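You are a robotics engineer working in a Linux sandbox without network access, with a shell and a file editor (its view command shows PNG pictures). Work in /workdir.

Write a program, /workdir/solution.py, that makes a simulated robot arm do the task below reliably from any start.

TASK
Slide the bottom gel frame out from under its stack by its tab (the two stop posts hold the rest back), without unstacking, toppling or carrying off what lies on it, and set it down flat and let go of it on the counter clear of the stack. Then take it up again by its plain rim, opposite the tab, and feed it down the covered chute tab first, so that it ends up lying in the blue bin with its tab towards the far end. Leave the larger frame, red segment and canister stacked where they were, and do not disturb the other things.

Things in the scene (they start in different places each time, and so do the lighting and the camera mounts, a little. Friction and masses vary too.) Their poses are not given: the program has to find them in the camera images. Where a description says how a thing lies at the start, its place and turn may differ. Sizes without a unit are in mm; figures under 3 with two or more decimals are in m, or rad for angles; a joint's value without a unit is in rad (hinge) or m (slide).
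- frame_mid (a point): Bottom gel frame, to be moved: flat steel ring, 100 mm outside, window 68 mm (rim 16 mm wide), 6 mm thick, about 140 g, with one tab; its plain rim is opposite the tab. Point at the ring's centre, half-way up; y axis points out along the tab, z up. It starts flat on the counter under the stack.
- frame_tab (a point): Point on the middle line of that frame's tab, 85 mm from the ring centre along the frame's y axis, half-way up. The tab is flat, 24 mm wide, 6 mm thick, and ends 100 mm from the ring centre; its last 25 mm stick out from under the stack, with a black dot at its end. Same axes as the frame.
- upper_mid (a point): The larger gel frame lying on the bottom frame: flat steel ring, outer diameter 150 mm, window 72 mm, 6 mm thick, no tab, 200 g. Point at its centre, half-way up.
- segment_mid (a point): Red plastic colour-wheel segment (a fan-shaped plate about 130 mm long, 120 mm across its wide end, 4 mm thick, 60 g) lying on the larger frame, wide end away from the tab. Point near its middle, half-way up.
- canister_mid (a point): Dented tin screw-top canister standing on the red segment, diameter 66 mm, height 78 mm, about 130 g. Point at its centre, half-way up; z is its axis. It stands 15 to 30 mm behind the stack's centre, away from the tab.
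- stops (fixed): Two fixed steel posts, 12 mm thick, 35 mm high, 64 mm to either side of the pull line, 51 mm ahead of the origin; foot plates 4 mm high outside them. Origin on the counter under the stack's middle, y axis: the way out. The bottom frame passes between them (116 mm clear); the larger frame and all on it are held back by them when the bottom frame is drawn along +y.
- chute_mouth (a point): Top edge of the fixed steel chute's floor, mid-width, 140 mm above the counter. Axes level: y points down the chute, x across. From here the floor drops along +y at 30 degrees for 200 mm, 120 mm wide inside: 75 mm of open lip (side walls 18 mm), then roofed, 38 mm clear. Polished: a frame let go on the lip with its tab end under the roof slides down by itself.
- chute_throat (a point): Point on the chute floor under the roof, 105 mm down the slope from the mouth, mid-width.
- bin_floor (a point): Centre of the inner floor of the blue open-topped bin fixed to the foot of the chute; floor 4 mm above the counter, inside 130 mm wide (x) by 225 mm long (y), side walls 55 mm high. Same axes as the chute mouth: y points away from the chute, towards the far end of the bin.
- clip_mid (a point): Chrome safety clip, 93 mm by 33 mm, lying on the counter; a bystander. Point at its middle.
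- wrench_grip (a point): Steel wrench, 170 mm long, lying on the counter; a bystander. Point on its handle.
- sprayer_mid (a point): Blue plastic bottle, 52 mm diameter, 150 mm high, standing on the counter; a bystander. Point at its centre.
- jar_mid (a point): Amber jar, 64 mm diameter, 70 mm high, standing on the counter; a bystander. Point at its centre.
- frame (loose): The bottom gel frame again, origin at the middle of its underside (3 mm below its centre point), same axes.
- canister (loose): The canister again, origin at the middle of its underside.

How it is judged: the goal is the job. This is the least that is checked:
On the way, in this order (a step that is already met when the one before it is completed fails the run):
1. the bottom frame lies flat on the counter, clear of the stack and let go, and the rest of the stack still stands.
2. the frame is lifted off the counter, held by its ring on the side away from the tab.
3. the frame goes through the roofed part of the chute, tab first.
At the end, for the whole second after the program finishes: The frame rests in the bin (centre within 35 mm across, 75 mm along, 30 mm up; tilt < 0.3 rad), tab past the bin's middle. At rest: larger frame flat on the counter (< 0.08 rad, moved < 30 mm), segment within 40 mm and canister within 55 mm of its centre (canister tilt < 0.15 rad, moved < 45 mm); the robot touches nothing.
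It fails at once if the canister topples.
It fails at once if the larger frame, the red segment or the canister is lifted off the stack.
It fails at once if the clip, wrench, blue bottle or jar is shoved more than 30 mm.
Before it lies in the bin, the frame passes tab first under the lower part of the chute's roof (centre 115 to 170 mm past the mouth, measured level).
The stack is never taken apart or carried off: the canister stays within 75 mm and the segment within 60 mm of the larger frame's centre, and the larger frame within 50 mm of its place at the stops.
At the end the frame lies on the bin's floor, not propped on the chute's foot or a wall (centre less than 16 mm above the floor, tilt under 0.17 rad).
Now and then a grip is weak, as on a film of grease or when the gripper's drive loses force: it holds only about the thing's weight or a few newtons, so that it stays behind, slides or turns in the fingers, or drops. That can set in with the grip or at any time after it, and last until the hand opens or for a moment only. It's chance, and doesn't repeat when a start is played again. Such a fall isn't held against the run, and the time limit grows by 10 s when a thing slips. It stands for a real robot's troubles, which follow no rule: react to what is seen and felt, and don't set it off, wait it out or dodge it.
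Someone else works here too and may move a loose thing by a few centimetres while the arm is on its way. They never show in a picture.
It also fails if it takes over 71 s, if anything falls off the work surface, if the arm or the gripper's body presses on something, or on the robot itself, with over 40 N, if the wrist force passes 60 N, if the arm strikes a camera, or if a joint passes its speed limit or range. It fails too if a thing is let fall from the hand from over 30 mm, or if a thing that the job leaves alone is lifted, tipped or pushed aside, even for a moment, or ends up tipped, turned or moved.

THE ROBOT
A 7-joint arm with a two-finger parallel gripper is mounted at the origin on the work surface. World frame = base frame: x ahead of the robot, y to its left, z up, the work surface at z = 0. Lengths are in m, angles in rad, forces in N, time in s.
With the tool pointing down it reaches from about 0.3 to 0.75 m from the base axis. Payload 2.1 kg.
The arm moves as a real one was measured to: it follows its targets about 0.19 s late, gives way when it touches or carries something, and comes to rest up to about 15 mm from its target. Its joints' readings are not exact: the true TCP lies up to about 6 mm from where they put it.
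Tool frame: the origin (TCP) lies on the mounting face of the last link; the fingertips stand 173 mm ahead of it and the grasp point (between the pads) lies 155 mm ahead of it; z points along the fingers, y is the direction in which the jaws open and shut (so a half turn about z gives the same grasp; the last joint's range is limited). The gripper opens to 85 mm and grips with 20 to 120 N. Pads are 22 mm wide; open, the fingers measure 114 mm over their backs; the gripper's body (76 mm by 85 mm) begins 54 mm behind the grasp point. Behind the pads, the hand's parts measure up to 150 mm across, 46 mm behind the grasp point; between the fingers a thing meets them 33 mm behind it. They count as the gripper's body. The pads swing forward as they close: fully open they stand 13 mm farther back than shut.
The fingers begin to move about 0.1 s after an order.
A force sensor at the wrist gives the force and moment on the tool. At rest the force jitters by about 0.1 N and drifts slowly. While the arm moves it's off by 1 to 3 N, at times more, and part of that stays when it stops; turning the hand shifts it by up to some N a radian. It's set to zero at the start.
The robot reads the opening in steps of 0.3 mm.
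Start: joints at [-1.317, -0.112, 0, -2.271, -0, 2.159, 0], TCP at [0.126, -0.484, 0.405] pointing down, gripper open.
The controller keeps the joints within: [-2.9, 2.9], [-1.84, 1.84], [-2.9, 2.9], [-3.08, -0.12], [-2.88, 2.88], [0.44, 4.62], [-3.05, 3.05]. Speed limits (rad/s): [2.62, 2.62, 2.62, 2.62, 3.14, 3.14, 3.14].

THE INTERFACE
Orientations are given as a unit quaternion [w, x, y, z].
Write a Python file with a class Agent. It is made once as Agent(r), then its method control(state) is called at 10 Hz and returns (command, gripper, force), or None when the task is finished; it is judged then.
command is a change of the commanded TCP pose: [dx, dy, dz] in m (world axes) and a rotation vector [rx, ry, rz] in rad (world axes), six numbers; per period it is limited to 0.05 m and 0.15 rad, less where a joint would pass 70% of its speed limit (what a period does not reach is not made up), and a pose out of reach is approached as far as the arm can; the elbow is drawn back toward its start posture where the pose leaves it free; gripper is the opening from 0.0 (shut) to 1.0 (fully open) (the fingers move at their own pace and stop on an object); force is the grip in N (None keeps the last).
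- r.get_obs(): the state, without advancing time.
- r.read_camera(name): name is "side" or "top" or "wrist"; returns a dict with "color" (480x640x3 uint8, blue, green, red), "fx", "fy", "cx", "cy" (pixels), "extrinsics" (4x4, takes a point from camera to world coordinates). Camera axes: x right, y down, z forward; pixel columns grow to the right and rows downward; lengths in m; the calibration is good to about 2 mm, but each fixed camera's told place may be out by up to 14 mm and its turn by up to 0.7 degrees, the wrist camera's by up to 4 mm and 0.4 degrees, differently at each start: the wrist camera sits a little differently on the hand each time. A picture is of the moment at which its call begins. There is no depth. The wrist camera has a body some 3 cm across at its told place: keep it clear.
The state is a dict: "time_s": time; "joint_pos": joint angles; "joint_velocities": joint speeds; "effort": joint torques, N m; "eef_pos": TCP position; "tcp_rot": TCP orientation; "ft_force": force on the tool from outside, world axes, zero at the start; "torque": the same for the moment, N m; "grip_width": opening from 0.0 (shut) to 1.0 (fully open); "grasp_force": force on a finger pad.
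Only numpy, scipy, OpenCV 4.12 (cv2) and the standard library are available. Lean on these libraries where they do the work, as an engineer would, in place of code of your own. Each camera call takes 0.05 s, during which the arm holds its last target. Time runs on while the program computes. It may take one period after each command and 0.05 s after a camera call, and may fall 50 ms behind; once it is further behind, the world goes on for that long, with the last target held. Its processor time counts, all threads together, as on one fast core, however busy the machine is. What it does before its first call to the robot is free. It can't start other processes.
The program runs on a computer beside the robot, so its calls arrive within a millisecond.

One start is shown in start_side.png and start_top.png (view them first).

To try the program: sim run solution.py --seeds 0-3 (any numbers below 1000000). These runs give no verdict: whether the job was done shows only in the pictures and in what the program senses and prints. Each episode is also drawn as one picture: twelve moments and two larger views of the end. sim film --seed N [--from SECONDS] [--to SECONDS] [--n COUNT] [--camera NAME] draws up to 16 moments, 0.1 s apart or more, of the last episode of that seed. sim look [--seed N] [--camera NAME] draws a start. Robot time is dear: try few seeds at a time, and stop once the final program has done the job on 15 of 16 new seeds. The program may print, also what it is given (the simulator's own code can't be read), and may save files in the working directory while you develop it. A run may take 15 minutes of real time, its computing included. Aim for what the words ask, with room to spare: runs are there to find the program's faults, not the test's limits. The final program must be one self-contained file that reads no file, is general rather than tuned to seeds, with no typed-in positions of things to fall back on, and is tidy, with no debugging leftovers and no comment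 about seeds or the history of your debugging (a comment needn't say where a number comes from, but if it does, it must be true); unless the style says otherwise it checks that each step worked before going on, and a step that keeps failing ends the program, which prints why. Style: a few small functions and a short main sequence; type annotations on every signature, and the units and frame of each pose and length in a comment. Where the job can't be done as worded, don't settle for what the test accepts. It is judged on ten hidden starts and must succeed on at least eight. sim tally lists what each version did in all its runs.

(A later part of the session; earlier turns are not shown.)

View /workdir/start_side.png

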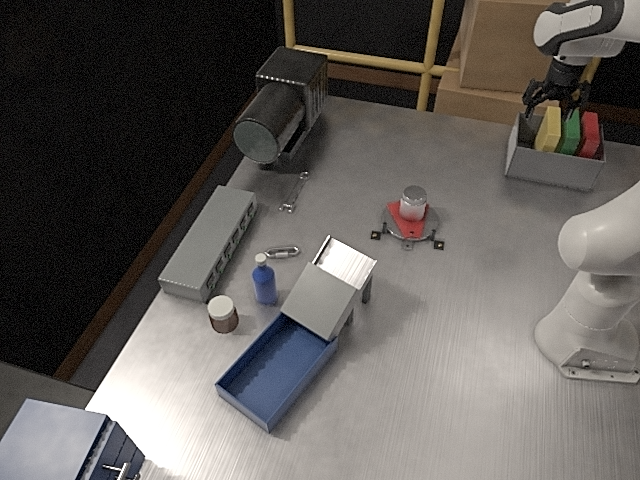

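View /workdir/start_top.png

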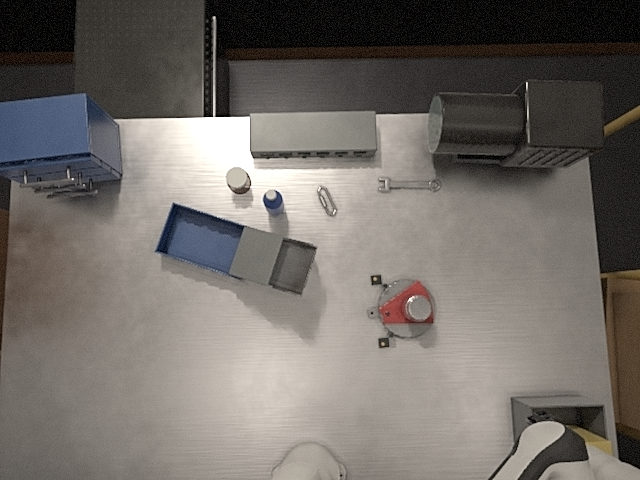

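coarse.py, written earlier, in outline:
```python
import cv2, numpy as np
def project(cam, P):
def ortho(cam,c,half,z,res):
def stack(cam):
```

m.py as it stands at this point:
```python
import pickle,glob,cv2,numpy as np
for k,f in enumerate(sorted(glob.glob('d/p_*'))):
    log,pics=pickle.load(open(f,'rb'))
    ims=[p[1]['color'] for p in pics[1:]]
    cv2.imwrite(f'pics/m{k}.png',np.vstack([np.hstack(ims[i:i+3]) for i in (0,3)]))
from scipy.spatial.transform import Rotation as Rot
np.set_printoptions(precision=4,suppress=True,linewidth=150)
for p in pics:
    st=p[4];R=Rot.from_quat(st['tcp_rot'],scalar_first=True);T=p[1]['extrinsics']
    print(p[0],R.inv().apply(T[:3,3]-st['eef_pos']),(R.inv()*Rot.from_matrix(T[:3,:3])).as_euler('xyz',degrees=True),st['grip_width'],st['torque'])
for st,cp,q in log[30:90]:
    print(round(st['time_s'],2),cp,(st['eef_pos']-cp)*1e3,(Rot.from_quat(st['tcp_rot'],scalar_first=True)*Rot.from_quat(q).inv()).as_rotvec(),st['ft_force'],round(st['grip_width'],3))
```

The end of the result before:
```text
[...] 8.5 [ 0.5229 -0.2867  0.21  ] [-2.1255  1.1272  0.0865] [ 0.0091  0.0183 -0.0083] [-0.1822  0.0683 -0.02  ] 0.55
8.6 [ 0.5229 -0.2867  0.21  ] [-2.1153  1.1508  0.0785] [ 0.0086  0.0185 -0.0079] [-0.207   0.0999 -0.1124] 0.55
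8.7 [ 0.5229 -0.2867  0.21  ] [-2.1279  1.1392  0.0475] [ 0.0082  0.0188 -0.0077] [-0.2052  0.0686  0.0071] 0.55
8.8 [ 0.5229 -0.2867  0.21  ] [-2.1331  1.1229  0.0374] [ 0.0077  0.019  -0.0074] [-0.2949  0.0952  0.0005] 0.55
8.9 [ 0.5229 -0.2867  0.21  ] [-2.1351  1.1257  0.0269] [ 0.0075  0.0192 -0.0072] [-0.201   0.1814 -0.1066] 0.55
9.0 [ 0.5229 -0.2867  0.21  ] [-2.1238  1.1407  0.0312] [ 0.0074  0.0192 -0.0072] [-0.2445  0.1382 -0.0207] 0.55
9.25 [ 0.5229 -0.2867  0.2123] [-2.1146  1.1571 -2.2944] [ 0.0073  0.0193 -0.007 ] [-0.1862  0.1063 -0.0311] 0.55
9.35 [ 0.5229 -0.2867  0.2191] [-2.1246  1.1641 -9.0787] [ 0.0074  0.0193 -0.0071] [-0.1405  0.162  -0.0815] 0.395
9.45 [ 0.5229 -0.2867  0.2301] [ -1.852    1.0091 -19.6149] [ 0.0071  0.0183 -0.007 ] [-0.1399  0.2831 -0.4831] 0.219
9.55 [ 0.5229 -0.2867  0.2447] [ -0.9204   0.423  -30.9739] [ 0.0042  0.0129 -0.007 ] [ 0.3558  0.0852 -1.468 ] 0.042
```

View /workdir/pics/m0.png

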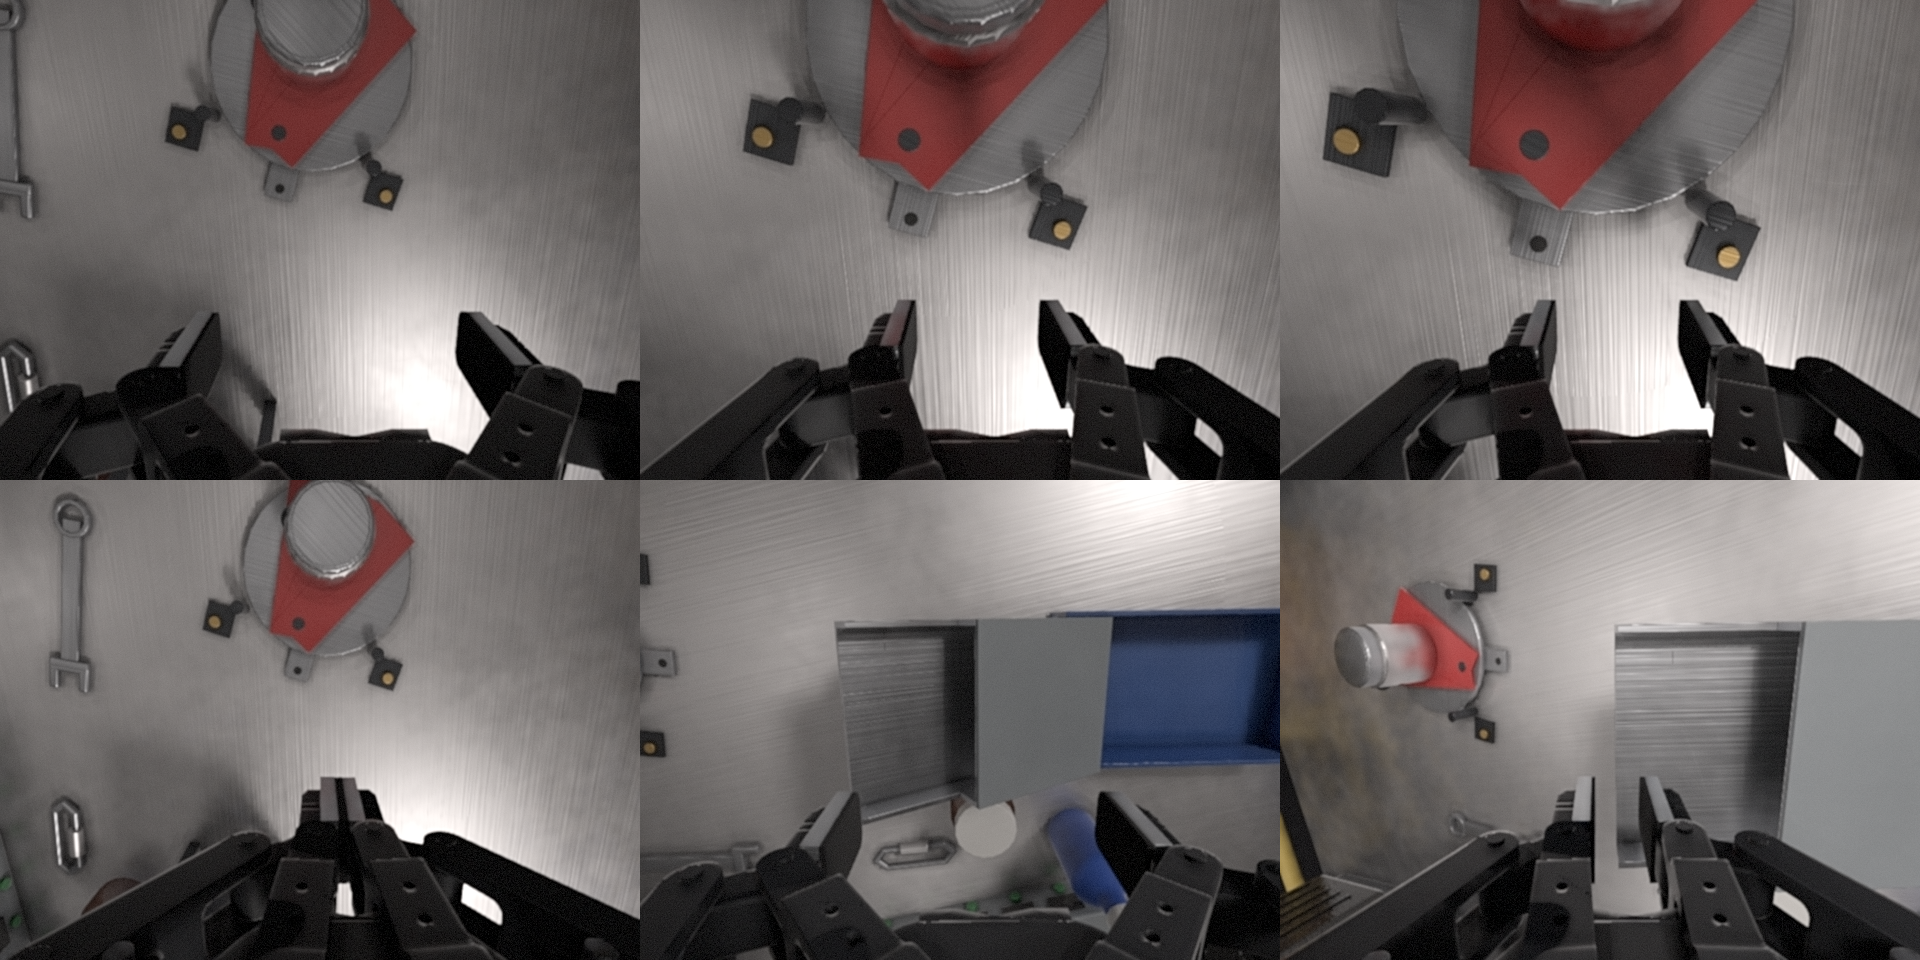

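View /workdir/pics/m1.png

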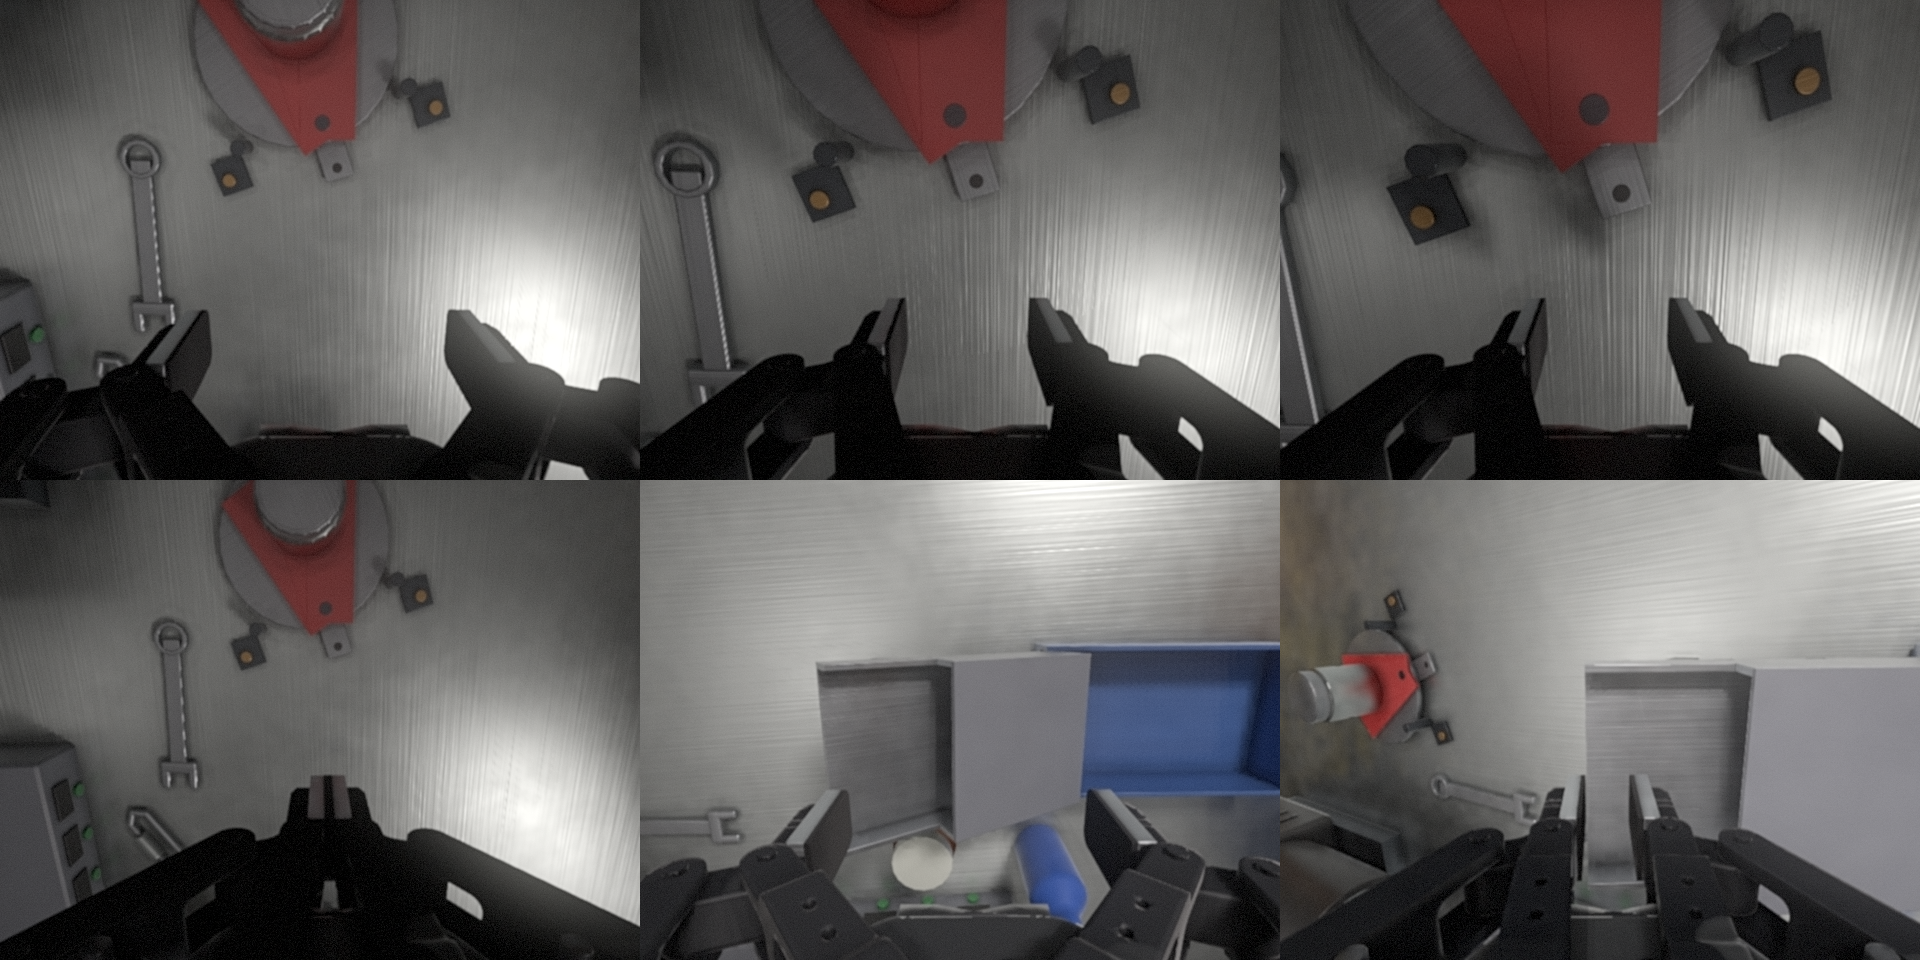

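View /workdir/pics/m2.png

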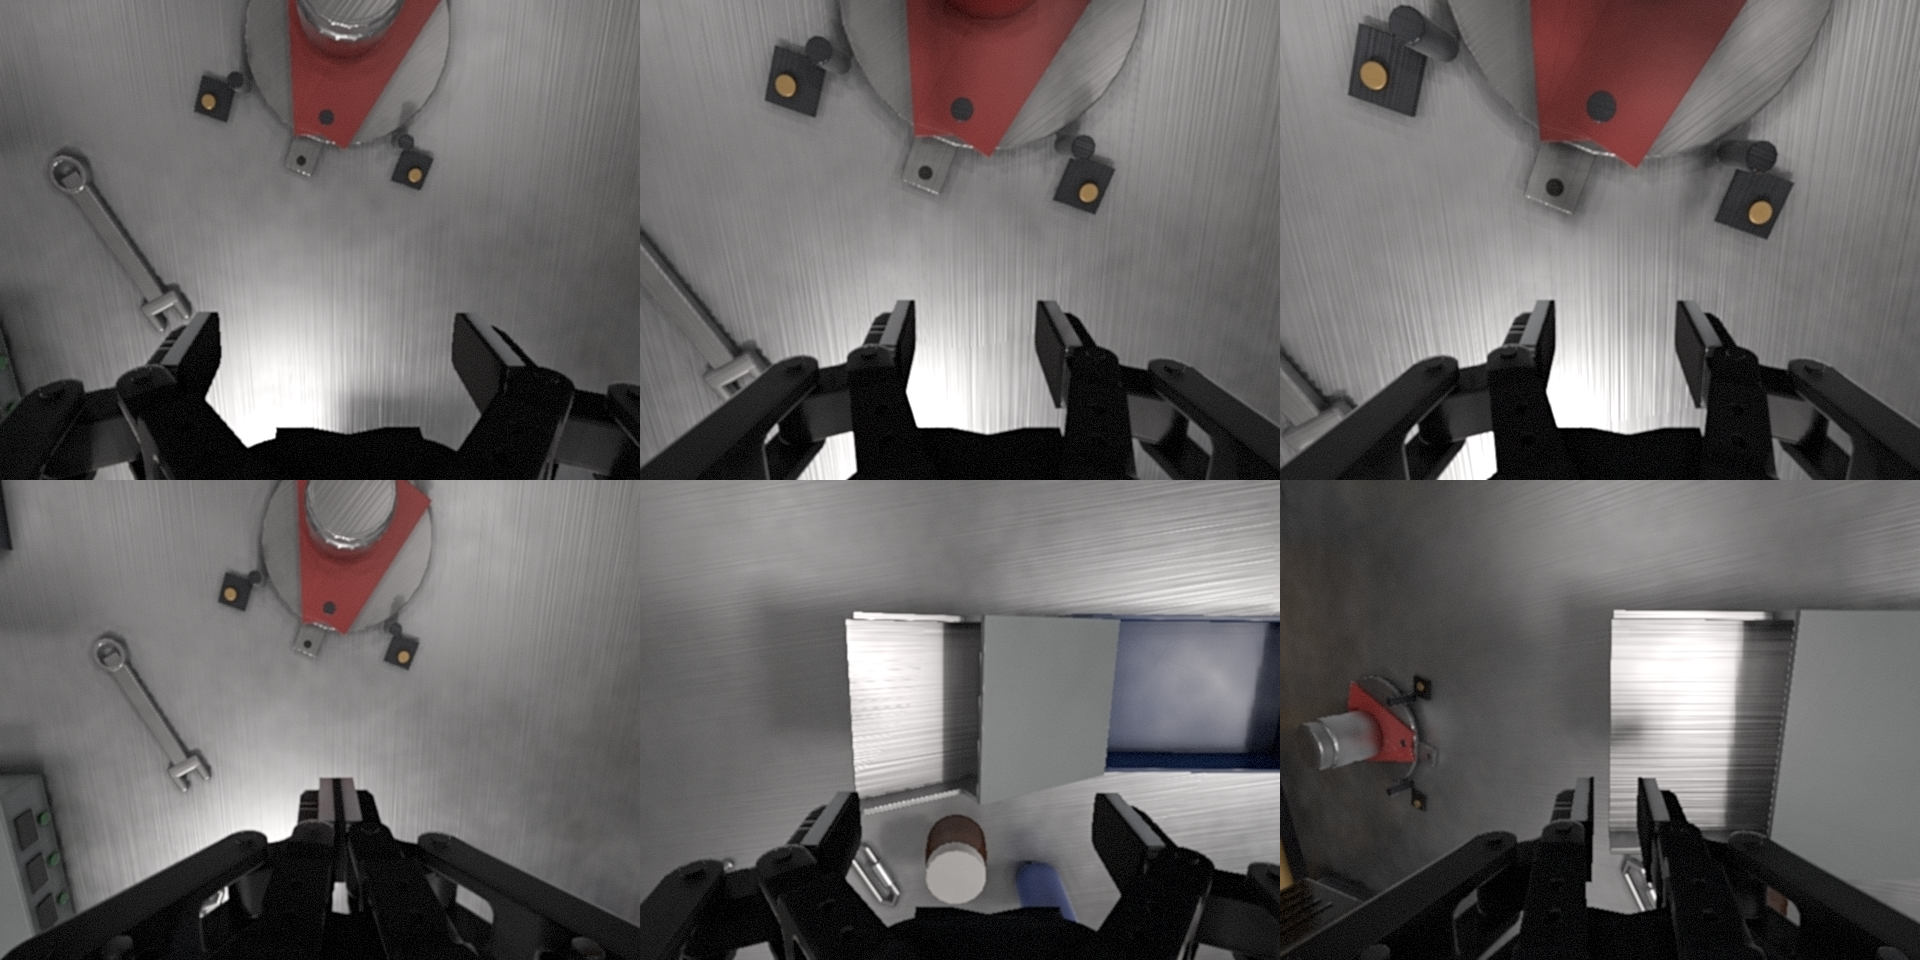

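```bash
cd /workdir; cat > m.py <<'E'
import pickle,glob,cv2,numpy as np
from coarse import *
from scipy.spatial.transform import Rotation as Rot
np.set_printoptions(precision=1,suppress=True,linewidth=150)
def ray(cam,uv):
    T=cam['extrinsics'];d=T[:3,:3]@[(uv[0]-cam['cx'])/cam['fx'],(uv[1]-cam['cy'])/cam['fy'],1];return T[:3,3],d/np.linalg.norm(d)
def tri(rs):
    A=sum(np.eye(3)-np.outer(d,d) for o,d in rs);b=sum((np.eye(3)-np.outer(d,d))@o for o,d in rs);return np.linalg.solve(A,b)
dots=[[(279.5,188),(270.5,218.5),(258.5,243.5),(297.5,190.5)],[(337,167.5),(336,181),(341,192.5),(338,166.5)],[(301,160.5),(285.5,173),(274.5,187.5),(307.5,164)]]
crops=[];orth=[]
for k,f in enumerate(sorted(glob.glob('d/p_*'))):
    log,pics=pickle.load(open(f,'rb'))
    L=[];Rr=[]
    for p in pics[1:5]:
        h=cv2.cvtColor(p[1]['color'],cv2.COLOR_BGR2HSV)
        m=((h[...,0]>10)&(h[...,0]<28)&(h[...,1]>90)&(h[...,2]>60)).astype(np.uint8)
        n,l,s,ce=cv2.connectedComponentsWithStats(m); i=1+np.argsort(-s[1:,4])[:2]; i=i[np.argsort(ce[i,0])]
        L.append(ray(p[1],ce[i[0]]));Rr.append(ray(p[1],ce[i[1]]))
    a,b=tri(L),tri(Rr);d=tri([ray(p[1],u) for p,u in zip(pics[1:5],dots[k])])
    ex=(a-b)/np.linalg.norm(a-b);ey=np.cross([0,0,1],ex)
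    print(a*1e3,b*1e3,np.linalg.norm(a-b)*1e3,d*1e3,(d-(a+b)/2)@ex*1e3,(d-(a+b)/2)@ey*1e3)
    orth.append(ortho(pics[2][1],d-[0,.02,0],.11,d[2],.00035))
    row=[]
    for j,(w,z) in ((4,(0,.173)),(1,(.0425,.160))):
        p=pics[j];st=p[4];R=Rot.from_quat(st['tcp_rot'],scalar_first=True);T=p[1]['extrinsics']
        uv=project(p[1],st['eef_pos']+R.apply([[-.011,-w,z],[-.011,w,z],[.011,w,z],[.011,-w,z]]))
        im=cv2.resize(p[1]['color'][280:380,190:490],None,fx=3,fy=3,interpolation=cv2.INTER_CUBIC)
        for u in uv: cv2.circle(im,tuple(np.round((u-[190,280])*3+1).astype(int)),3,(0,0,255),-1)
        row.append(im)
    print(R.inv().apply(T[:3,3]-st['eef_pos'])*1e3,(R.inv()*Rot.from_matrix(T[:3,:3])).as_euler('xyz',degrees=True),p[1]['fx'])
    crops.append(np.hstack(row))
cv2.imwrite('pics/m0.png',np.vstack(crops));cv2.imwrite('pics/m1.png',np.hstack(orth))
E
python3 m.py
```

View /workdir/pics/m0.png

View /workdir/pics/m1.png

```text
[ 571.3 -280.6   12.2] [ 412.3 -231.    23.4] 166.90957529926675 [ 493.  -238.8   30.7] -4.716944968314856 16.537790271596673
[-66.6   6.   30.5] [-15.2  -0.  -90. ] 389.12868860450845
[ 646.  -290.1   18.6] [ 483.8 -343.8    4.6] 171.4805431642385 [ 563.1 -301.6   46.8] 5.99494778565411 15.05786812468668
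[-66.6   6.   30.5] [-15.2  -0.  -90. ] 389.12868860450845
[ 610.8 -378.6   12. ] [ 451.9 -321.7   13.7] 168.83699133854498 [ 538.4 -336.9   57.9] 1.7505030685150975 14.861168160484462
[-66.6   6.   30.5] [-15.2  -0.  -90. ] 389.12868860450845
```

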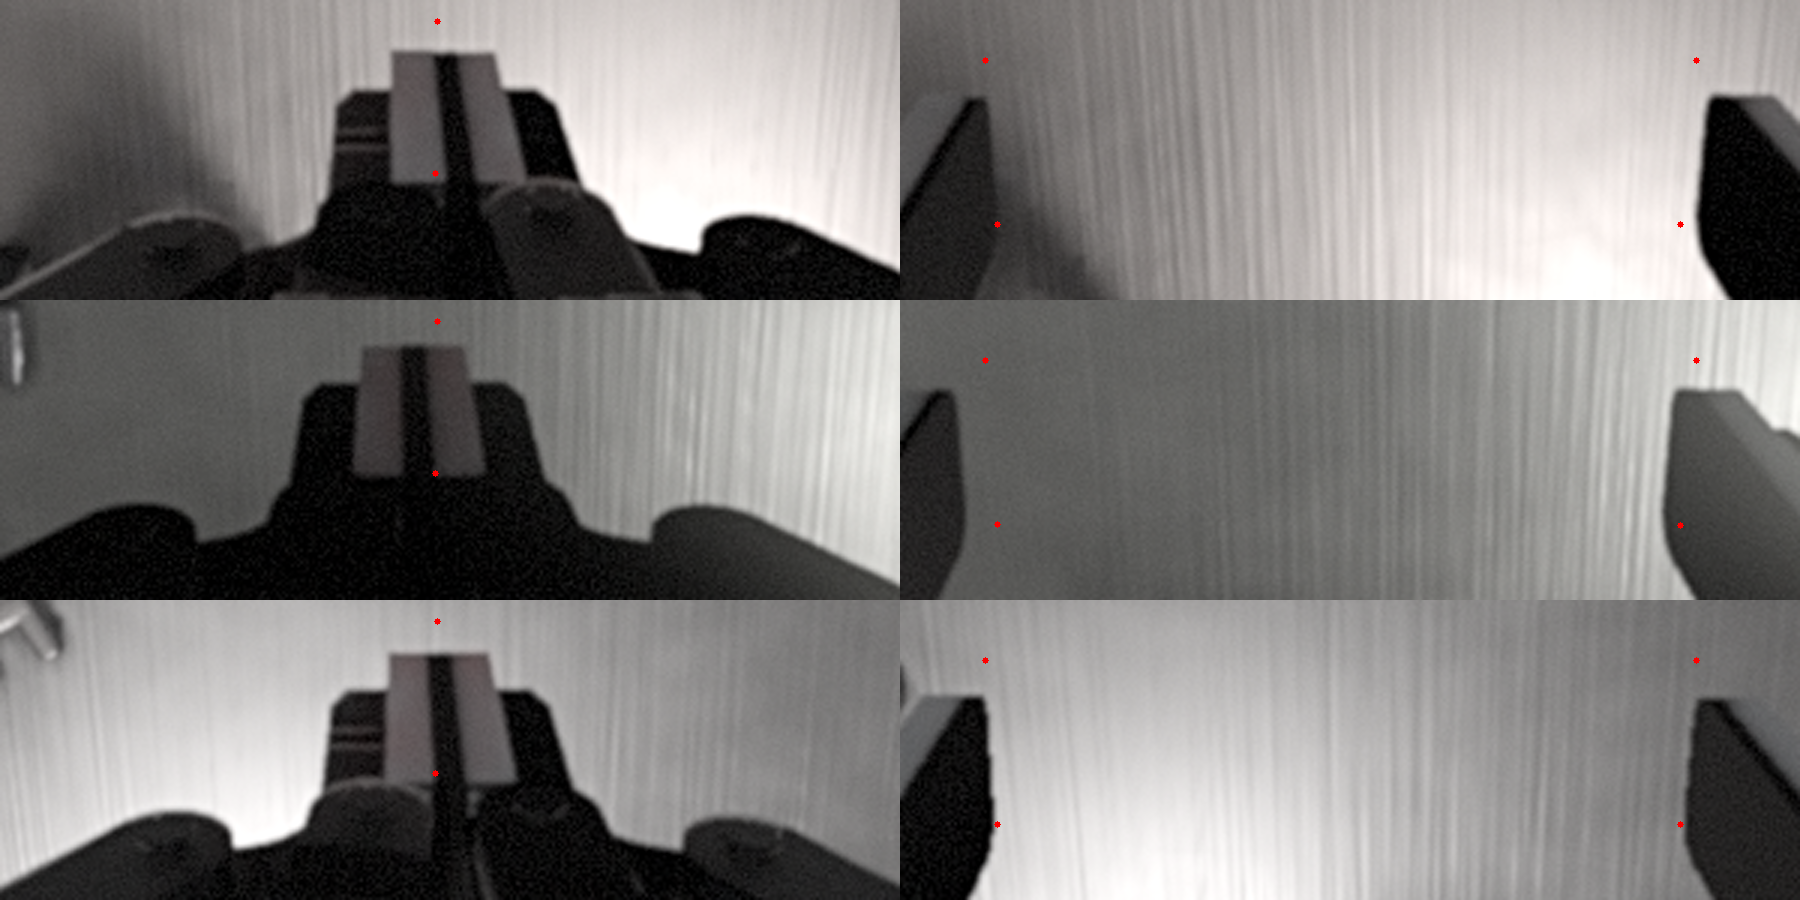

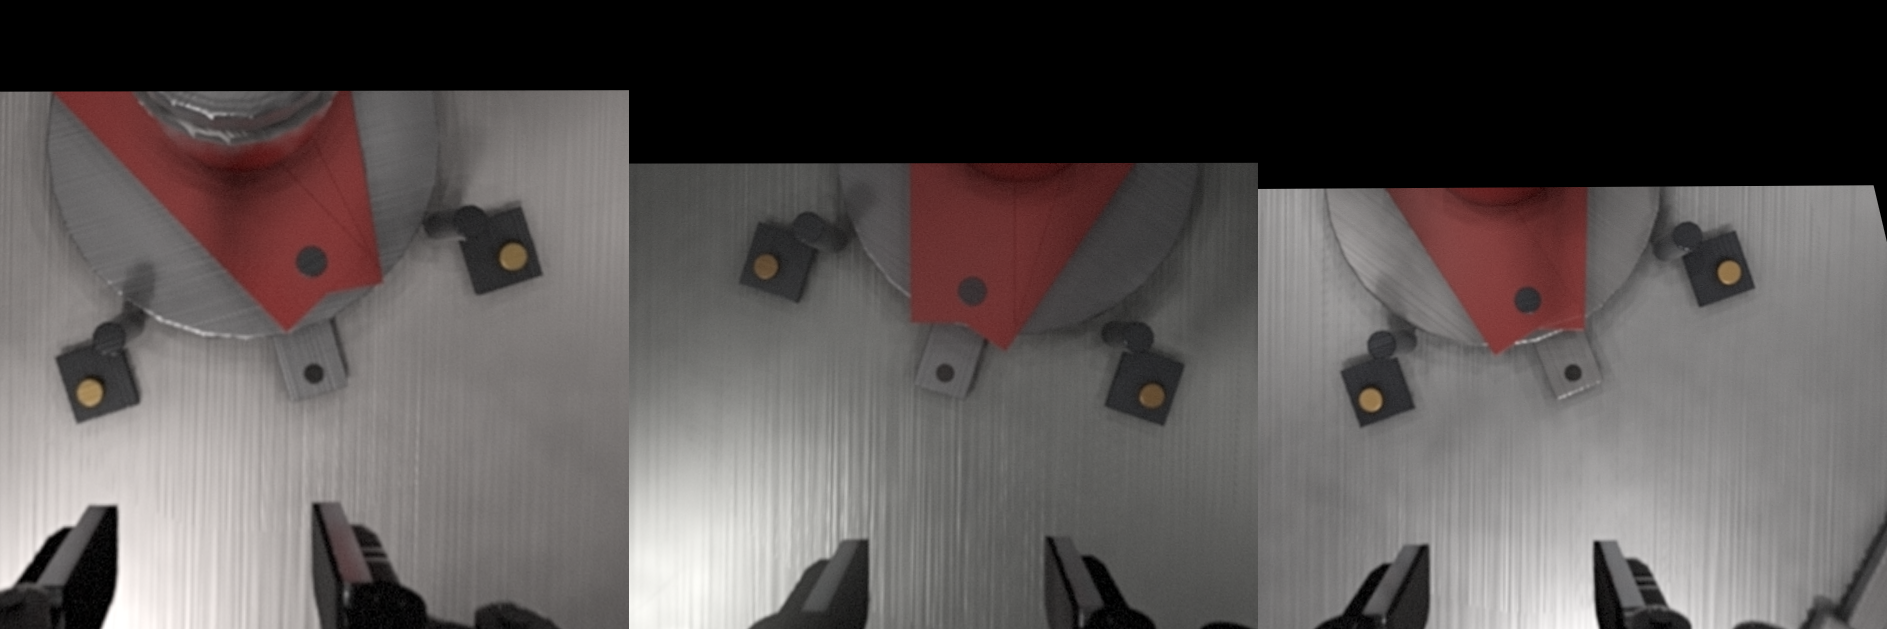

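```bash
cd /workdir; cat > m.py <<'E'
import pickle,glob,cv2,numpy as np
from coarse import *
from scipy.spatial.transform import Rotation as Rot
np.set_printoptions(precision=1,suppress=True,linewidth=150)
def pl(cam,uv,z):
    T=cam['extrinsics'];d=T[:3,:3]@[(uv[0]-cam['cx'])/cam['fx'],(uv[1]-cam['cy'])/cam['fy'],1];return (T[:3,3]+d*(z-T[2,3])/d[2])*1e3
dots=[[(279.5,188),(270.5,218.5),(258.5,243.5),(297.5,190.5)],[(337,167.5),(336,181),(341,192.5),(338,166.5)],[(301,160.5),(285.5,173),(274.5,187.5),(307.5,164)]]
orth=[]
for k,f in enumerate(sorted(glob.glob('d/p_*'))):
    log,pics=pickle.load(open(f,'rb'))
    for p,u in zip(pics[1:5],dots[k]):
        h=cv2.cvtColor(p[1]['color'],cv2.COLOR_BGR2HSV)
        m=((h[...,0]>10)&(h[...,0]<28)&(h[...,1]>90)&(h[...,2]>60)).astype(np.uint8)
        n,l,s,ce=cv2.connectedComponentsWithStats(m); i=1+np.argsort(-s[1:,4])[:2]; i=i[np.argsort(ce[i,0])]
        a,b,d=pl(p[1],ce[i[0]],.007),pl(p[1],ce[i[1]],.007),pl(p[1],u,.006)
        ex=(a-b)/np.linalg.norm(a-b);ey=np.cross([0,0,1],ex)
        print(p[0],a,b,np.linalg.norm(a-b).round(1),d,np.array([(d-(a+b)/2)@ex,(d-(a+b)/2)@ey]),np.degrees(np.arctan2(ex[1],ex[0])).round(1))
        if p[0]=='st26':
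            o=ortho(p[1],d/1e3,.13,.006,.00025); M=cv2.getRotationMatrix2D((520,520),np.degrees(np.arctan2(ex[1],ex[0])),1)
            o=cv2.warpAffine(o,M,o.shape[:2])[280:620]
            for x in range(0,1040,40): cv2.line(o,(x,0),(x,340),(0,255,0) if x==520 else (255,200,0),1) if x in(520,) else cv2.line(o,(x,330),(x,340),(255,200,0))
            for y in range(0,340,40): cv2.line(o,(500,y),(540,y),(255,200,0))
            orth.append(o)
cv2.imwrite('pics/m1.png',np.vstack(orth))
E
python3 m.py
```

View /workdir/pics/m1.png

```text
st36 [ 573.6 -281.9    7. ] [ 408.6 -228.6    7. ] 173.4 [ 495.9 -235.6    6. ] [-1.4 20.2] -17.9
st26 [ 573.7 -279.     7. ] [ 407.9 -226.1    7. ] 174.1 [ 495.7 -232.8    6. ] [-1.3 20.3] -17.7
st21 [ 574.  -277.7    7. ] [ 407.6 -224.9    7. ] 174.6 [ 495.4 -231.4    6. ] [-1.7 20.3] -17.6
st42 [ 572.5 -283.8    7. ] [ 409.  -230.3    7. ] 172.1 [ 495.7 -236.8    6. ] [-1.6 20.8] -18.1
st36 [ 649.7 -289.7    7. ] [ 485.  -344.3    7. ] 173.5 [ 561.2 -298.9    6. ] [-0.1 19.1] 18.4
st26 [ 649.7 -287.3    7. ] [ 484.9 -342.5    7. ] 173.9 [ 561.1 -296.6    6. ] [-0.  19.3] 18.5
st21 [ 650.  -285.8    7. ] [ 484.4 -341.7    7. ] 174.7 [ 561.1 -295.9    6. ] [-0.1 18.9] 18.7
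st42 [ 648.9 -291.4    7. ] [ 484.4 -345.8    7. ] 173.3 [ 560.5 -300.2    6. ] [-0.  19.4] 18.3
st36 [ 612.2 -380.2    7. ] [ 449.8 -322.1    7. ] 172.5 [ 541.6 -334.     6. ] [ 4.2 19.7] -19.7
st26 [ 613.3 -377.6    7. ] [ 449.9 -319.6    7. ] 173.4 [ 542.1 -331.3    6. ] [ 4.1 19.8] -19.5
st21 [ 613.8 -376.5    7. ] [ 450.1 -318.4    7. ] 173.7 [ 542.6 -330.2    6. ] [ 4.2 19.8] -19.5
st42 [ 610.9 -382.4    7. ] [ 449.4 -323.5    7. ] 171.9 [ 540.7 -335.6    6. ] [ 4.  19.9] -20.0
```

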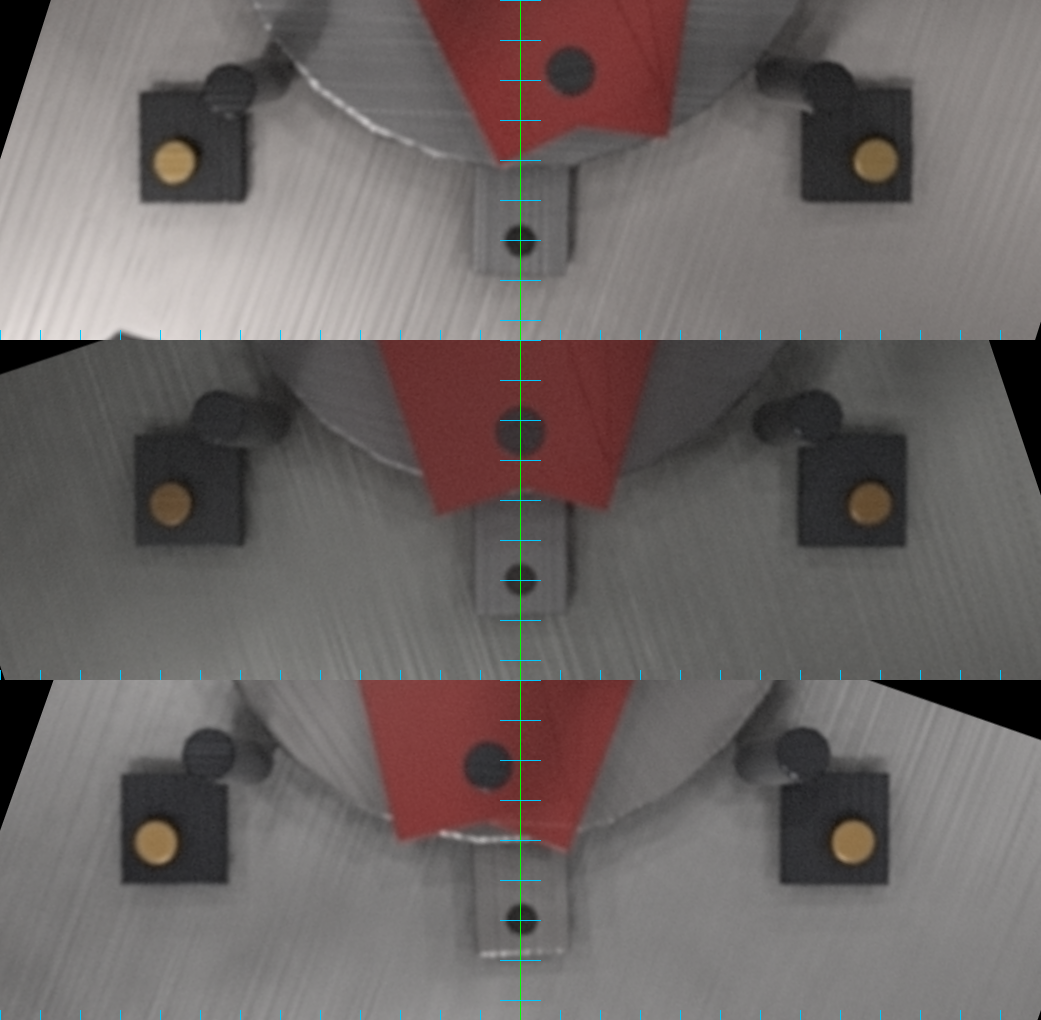

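```bash
cd /workdir; mkdir -p d/old; mv d/p_* d/old; sed '/^    def main/,$d' probe1.py > probe2.py; cat >> probe2.py <<'E'
    def main(s):
        top=s.r.read_camera('top'); c=stack(top); _,b,_,_,a=bin_(top); a=np.radians(a)
        d=np.array([-np.sin(a),np.cos(a)]); m=b-d*.28; e=np.array([d[1],-d[0]])
        c=c+[0,.07]
        for i,(dx,dy,z,yaw,T) in enumerate([(0,0,.33,-90,2),(0,-.07,.42,-90,1),(0,0,.36,0,1.6),(-.08,0,.33,0,1),(0,0,.36,90,1.6),(.1,.06,.33,90,1),(-.1,.06,.33,90,1),(-.1,-.02,.33,90,.8),(.1,-.02,.33,90,1.2),(0,0,.45,90,1),(0,0.02,.24,90,1.3)]):
            yield from s.move(np.r_[c+[dx,dy],z],down(np.radians(yaw)),T,5); s.snap('st')
        yield from s.move(np.r_[c,.42],down(np.pi/2),1,0)
        for u,v,z,yaw,T in [(.07,.05,.42,0,1.8),(.07,-.05,.42,0,1),(.07,.2,.42,0,1.3),(-.03,.1,.45,0,1),(.13,.1,.45,0,1.2),(0,0,.42,-90,1.8)]:
            yield from s.move(np.r_[m+d*v+e*u,z],down(a+np.radians(yaw)),T,5); s.snap('ch')
E
sim run probe2.py --seeds 3-4 | cut -c1-120 | grep -v err; cat > m.py <<'E'
import pickle,glob,cv2,numpy as np
for k,f in enumerate(sorted(glob.glob('d/p_*'))):
    log,pics=pickle.load(open(f,'rb'))
    ims=[p[1]['color'] for p in pics[11:]]
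    cv2.imwrite(f'pics/m{k}.png',np.vstack([np.hstack(ims[i:i+3]) for i in (0,3)]))
    ims=[cv2.resize(p[1]['color'],None,fx=.6,fy=.6) for p in pics[:12]]
    cv2.imwrite(f'pics/n{k}.png',np.vstack([np.hstack(ims[i:i+4]) for i in (0,4,8)]))
E
python3 m.py
```

View /workdir/pics/m0.png

View /workdir/pics/n0.png

```text
seed 3: ran (35.0 s)
  peaks (forces smoothed over 0.04 s; joint_speed as a share of its limit): {'wrist_N': 1.33, 'joint_speed': 0.64}
  printed:
seed 4: ran (35.0 s)
  peaks (forces smoothed over 0.04 s; joint_speed as a share of its limit): {'wrist_N': 1.34, 'joint_speed': 0.62}
  printed:
seed 3 drawn, picture: /workdir/pics/film_17_3.png
seed 4 drawn, picture: /workdir/pics/film_17_4.png
2 run
```

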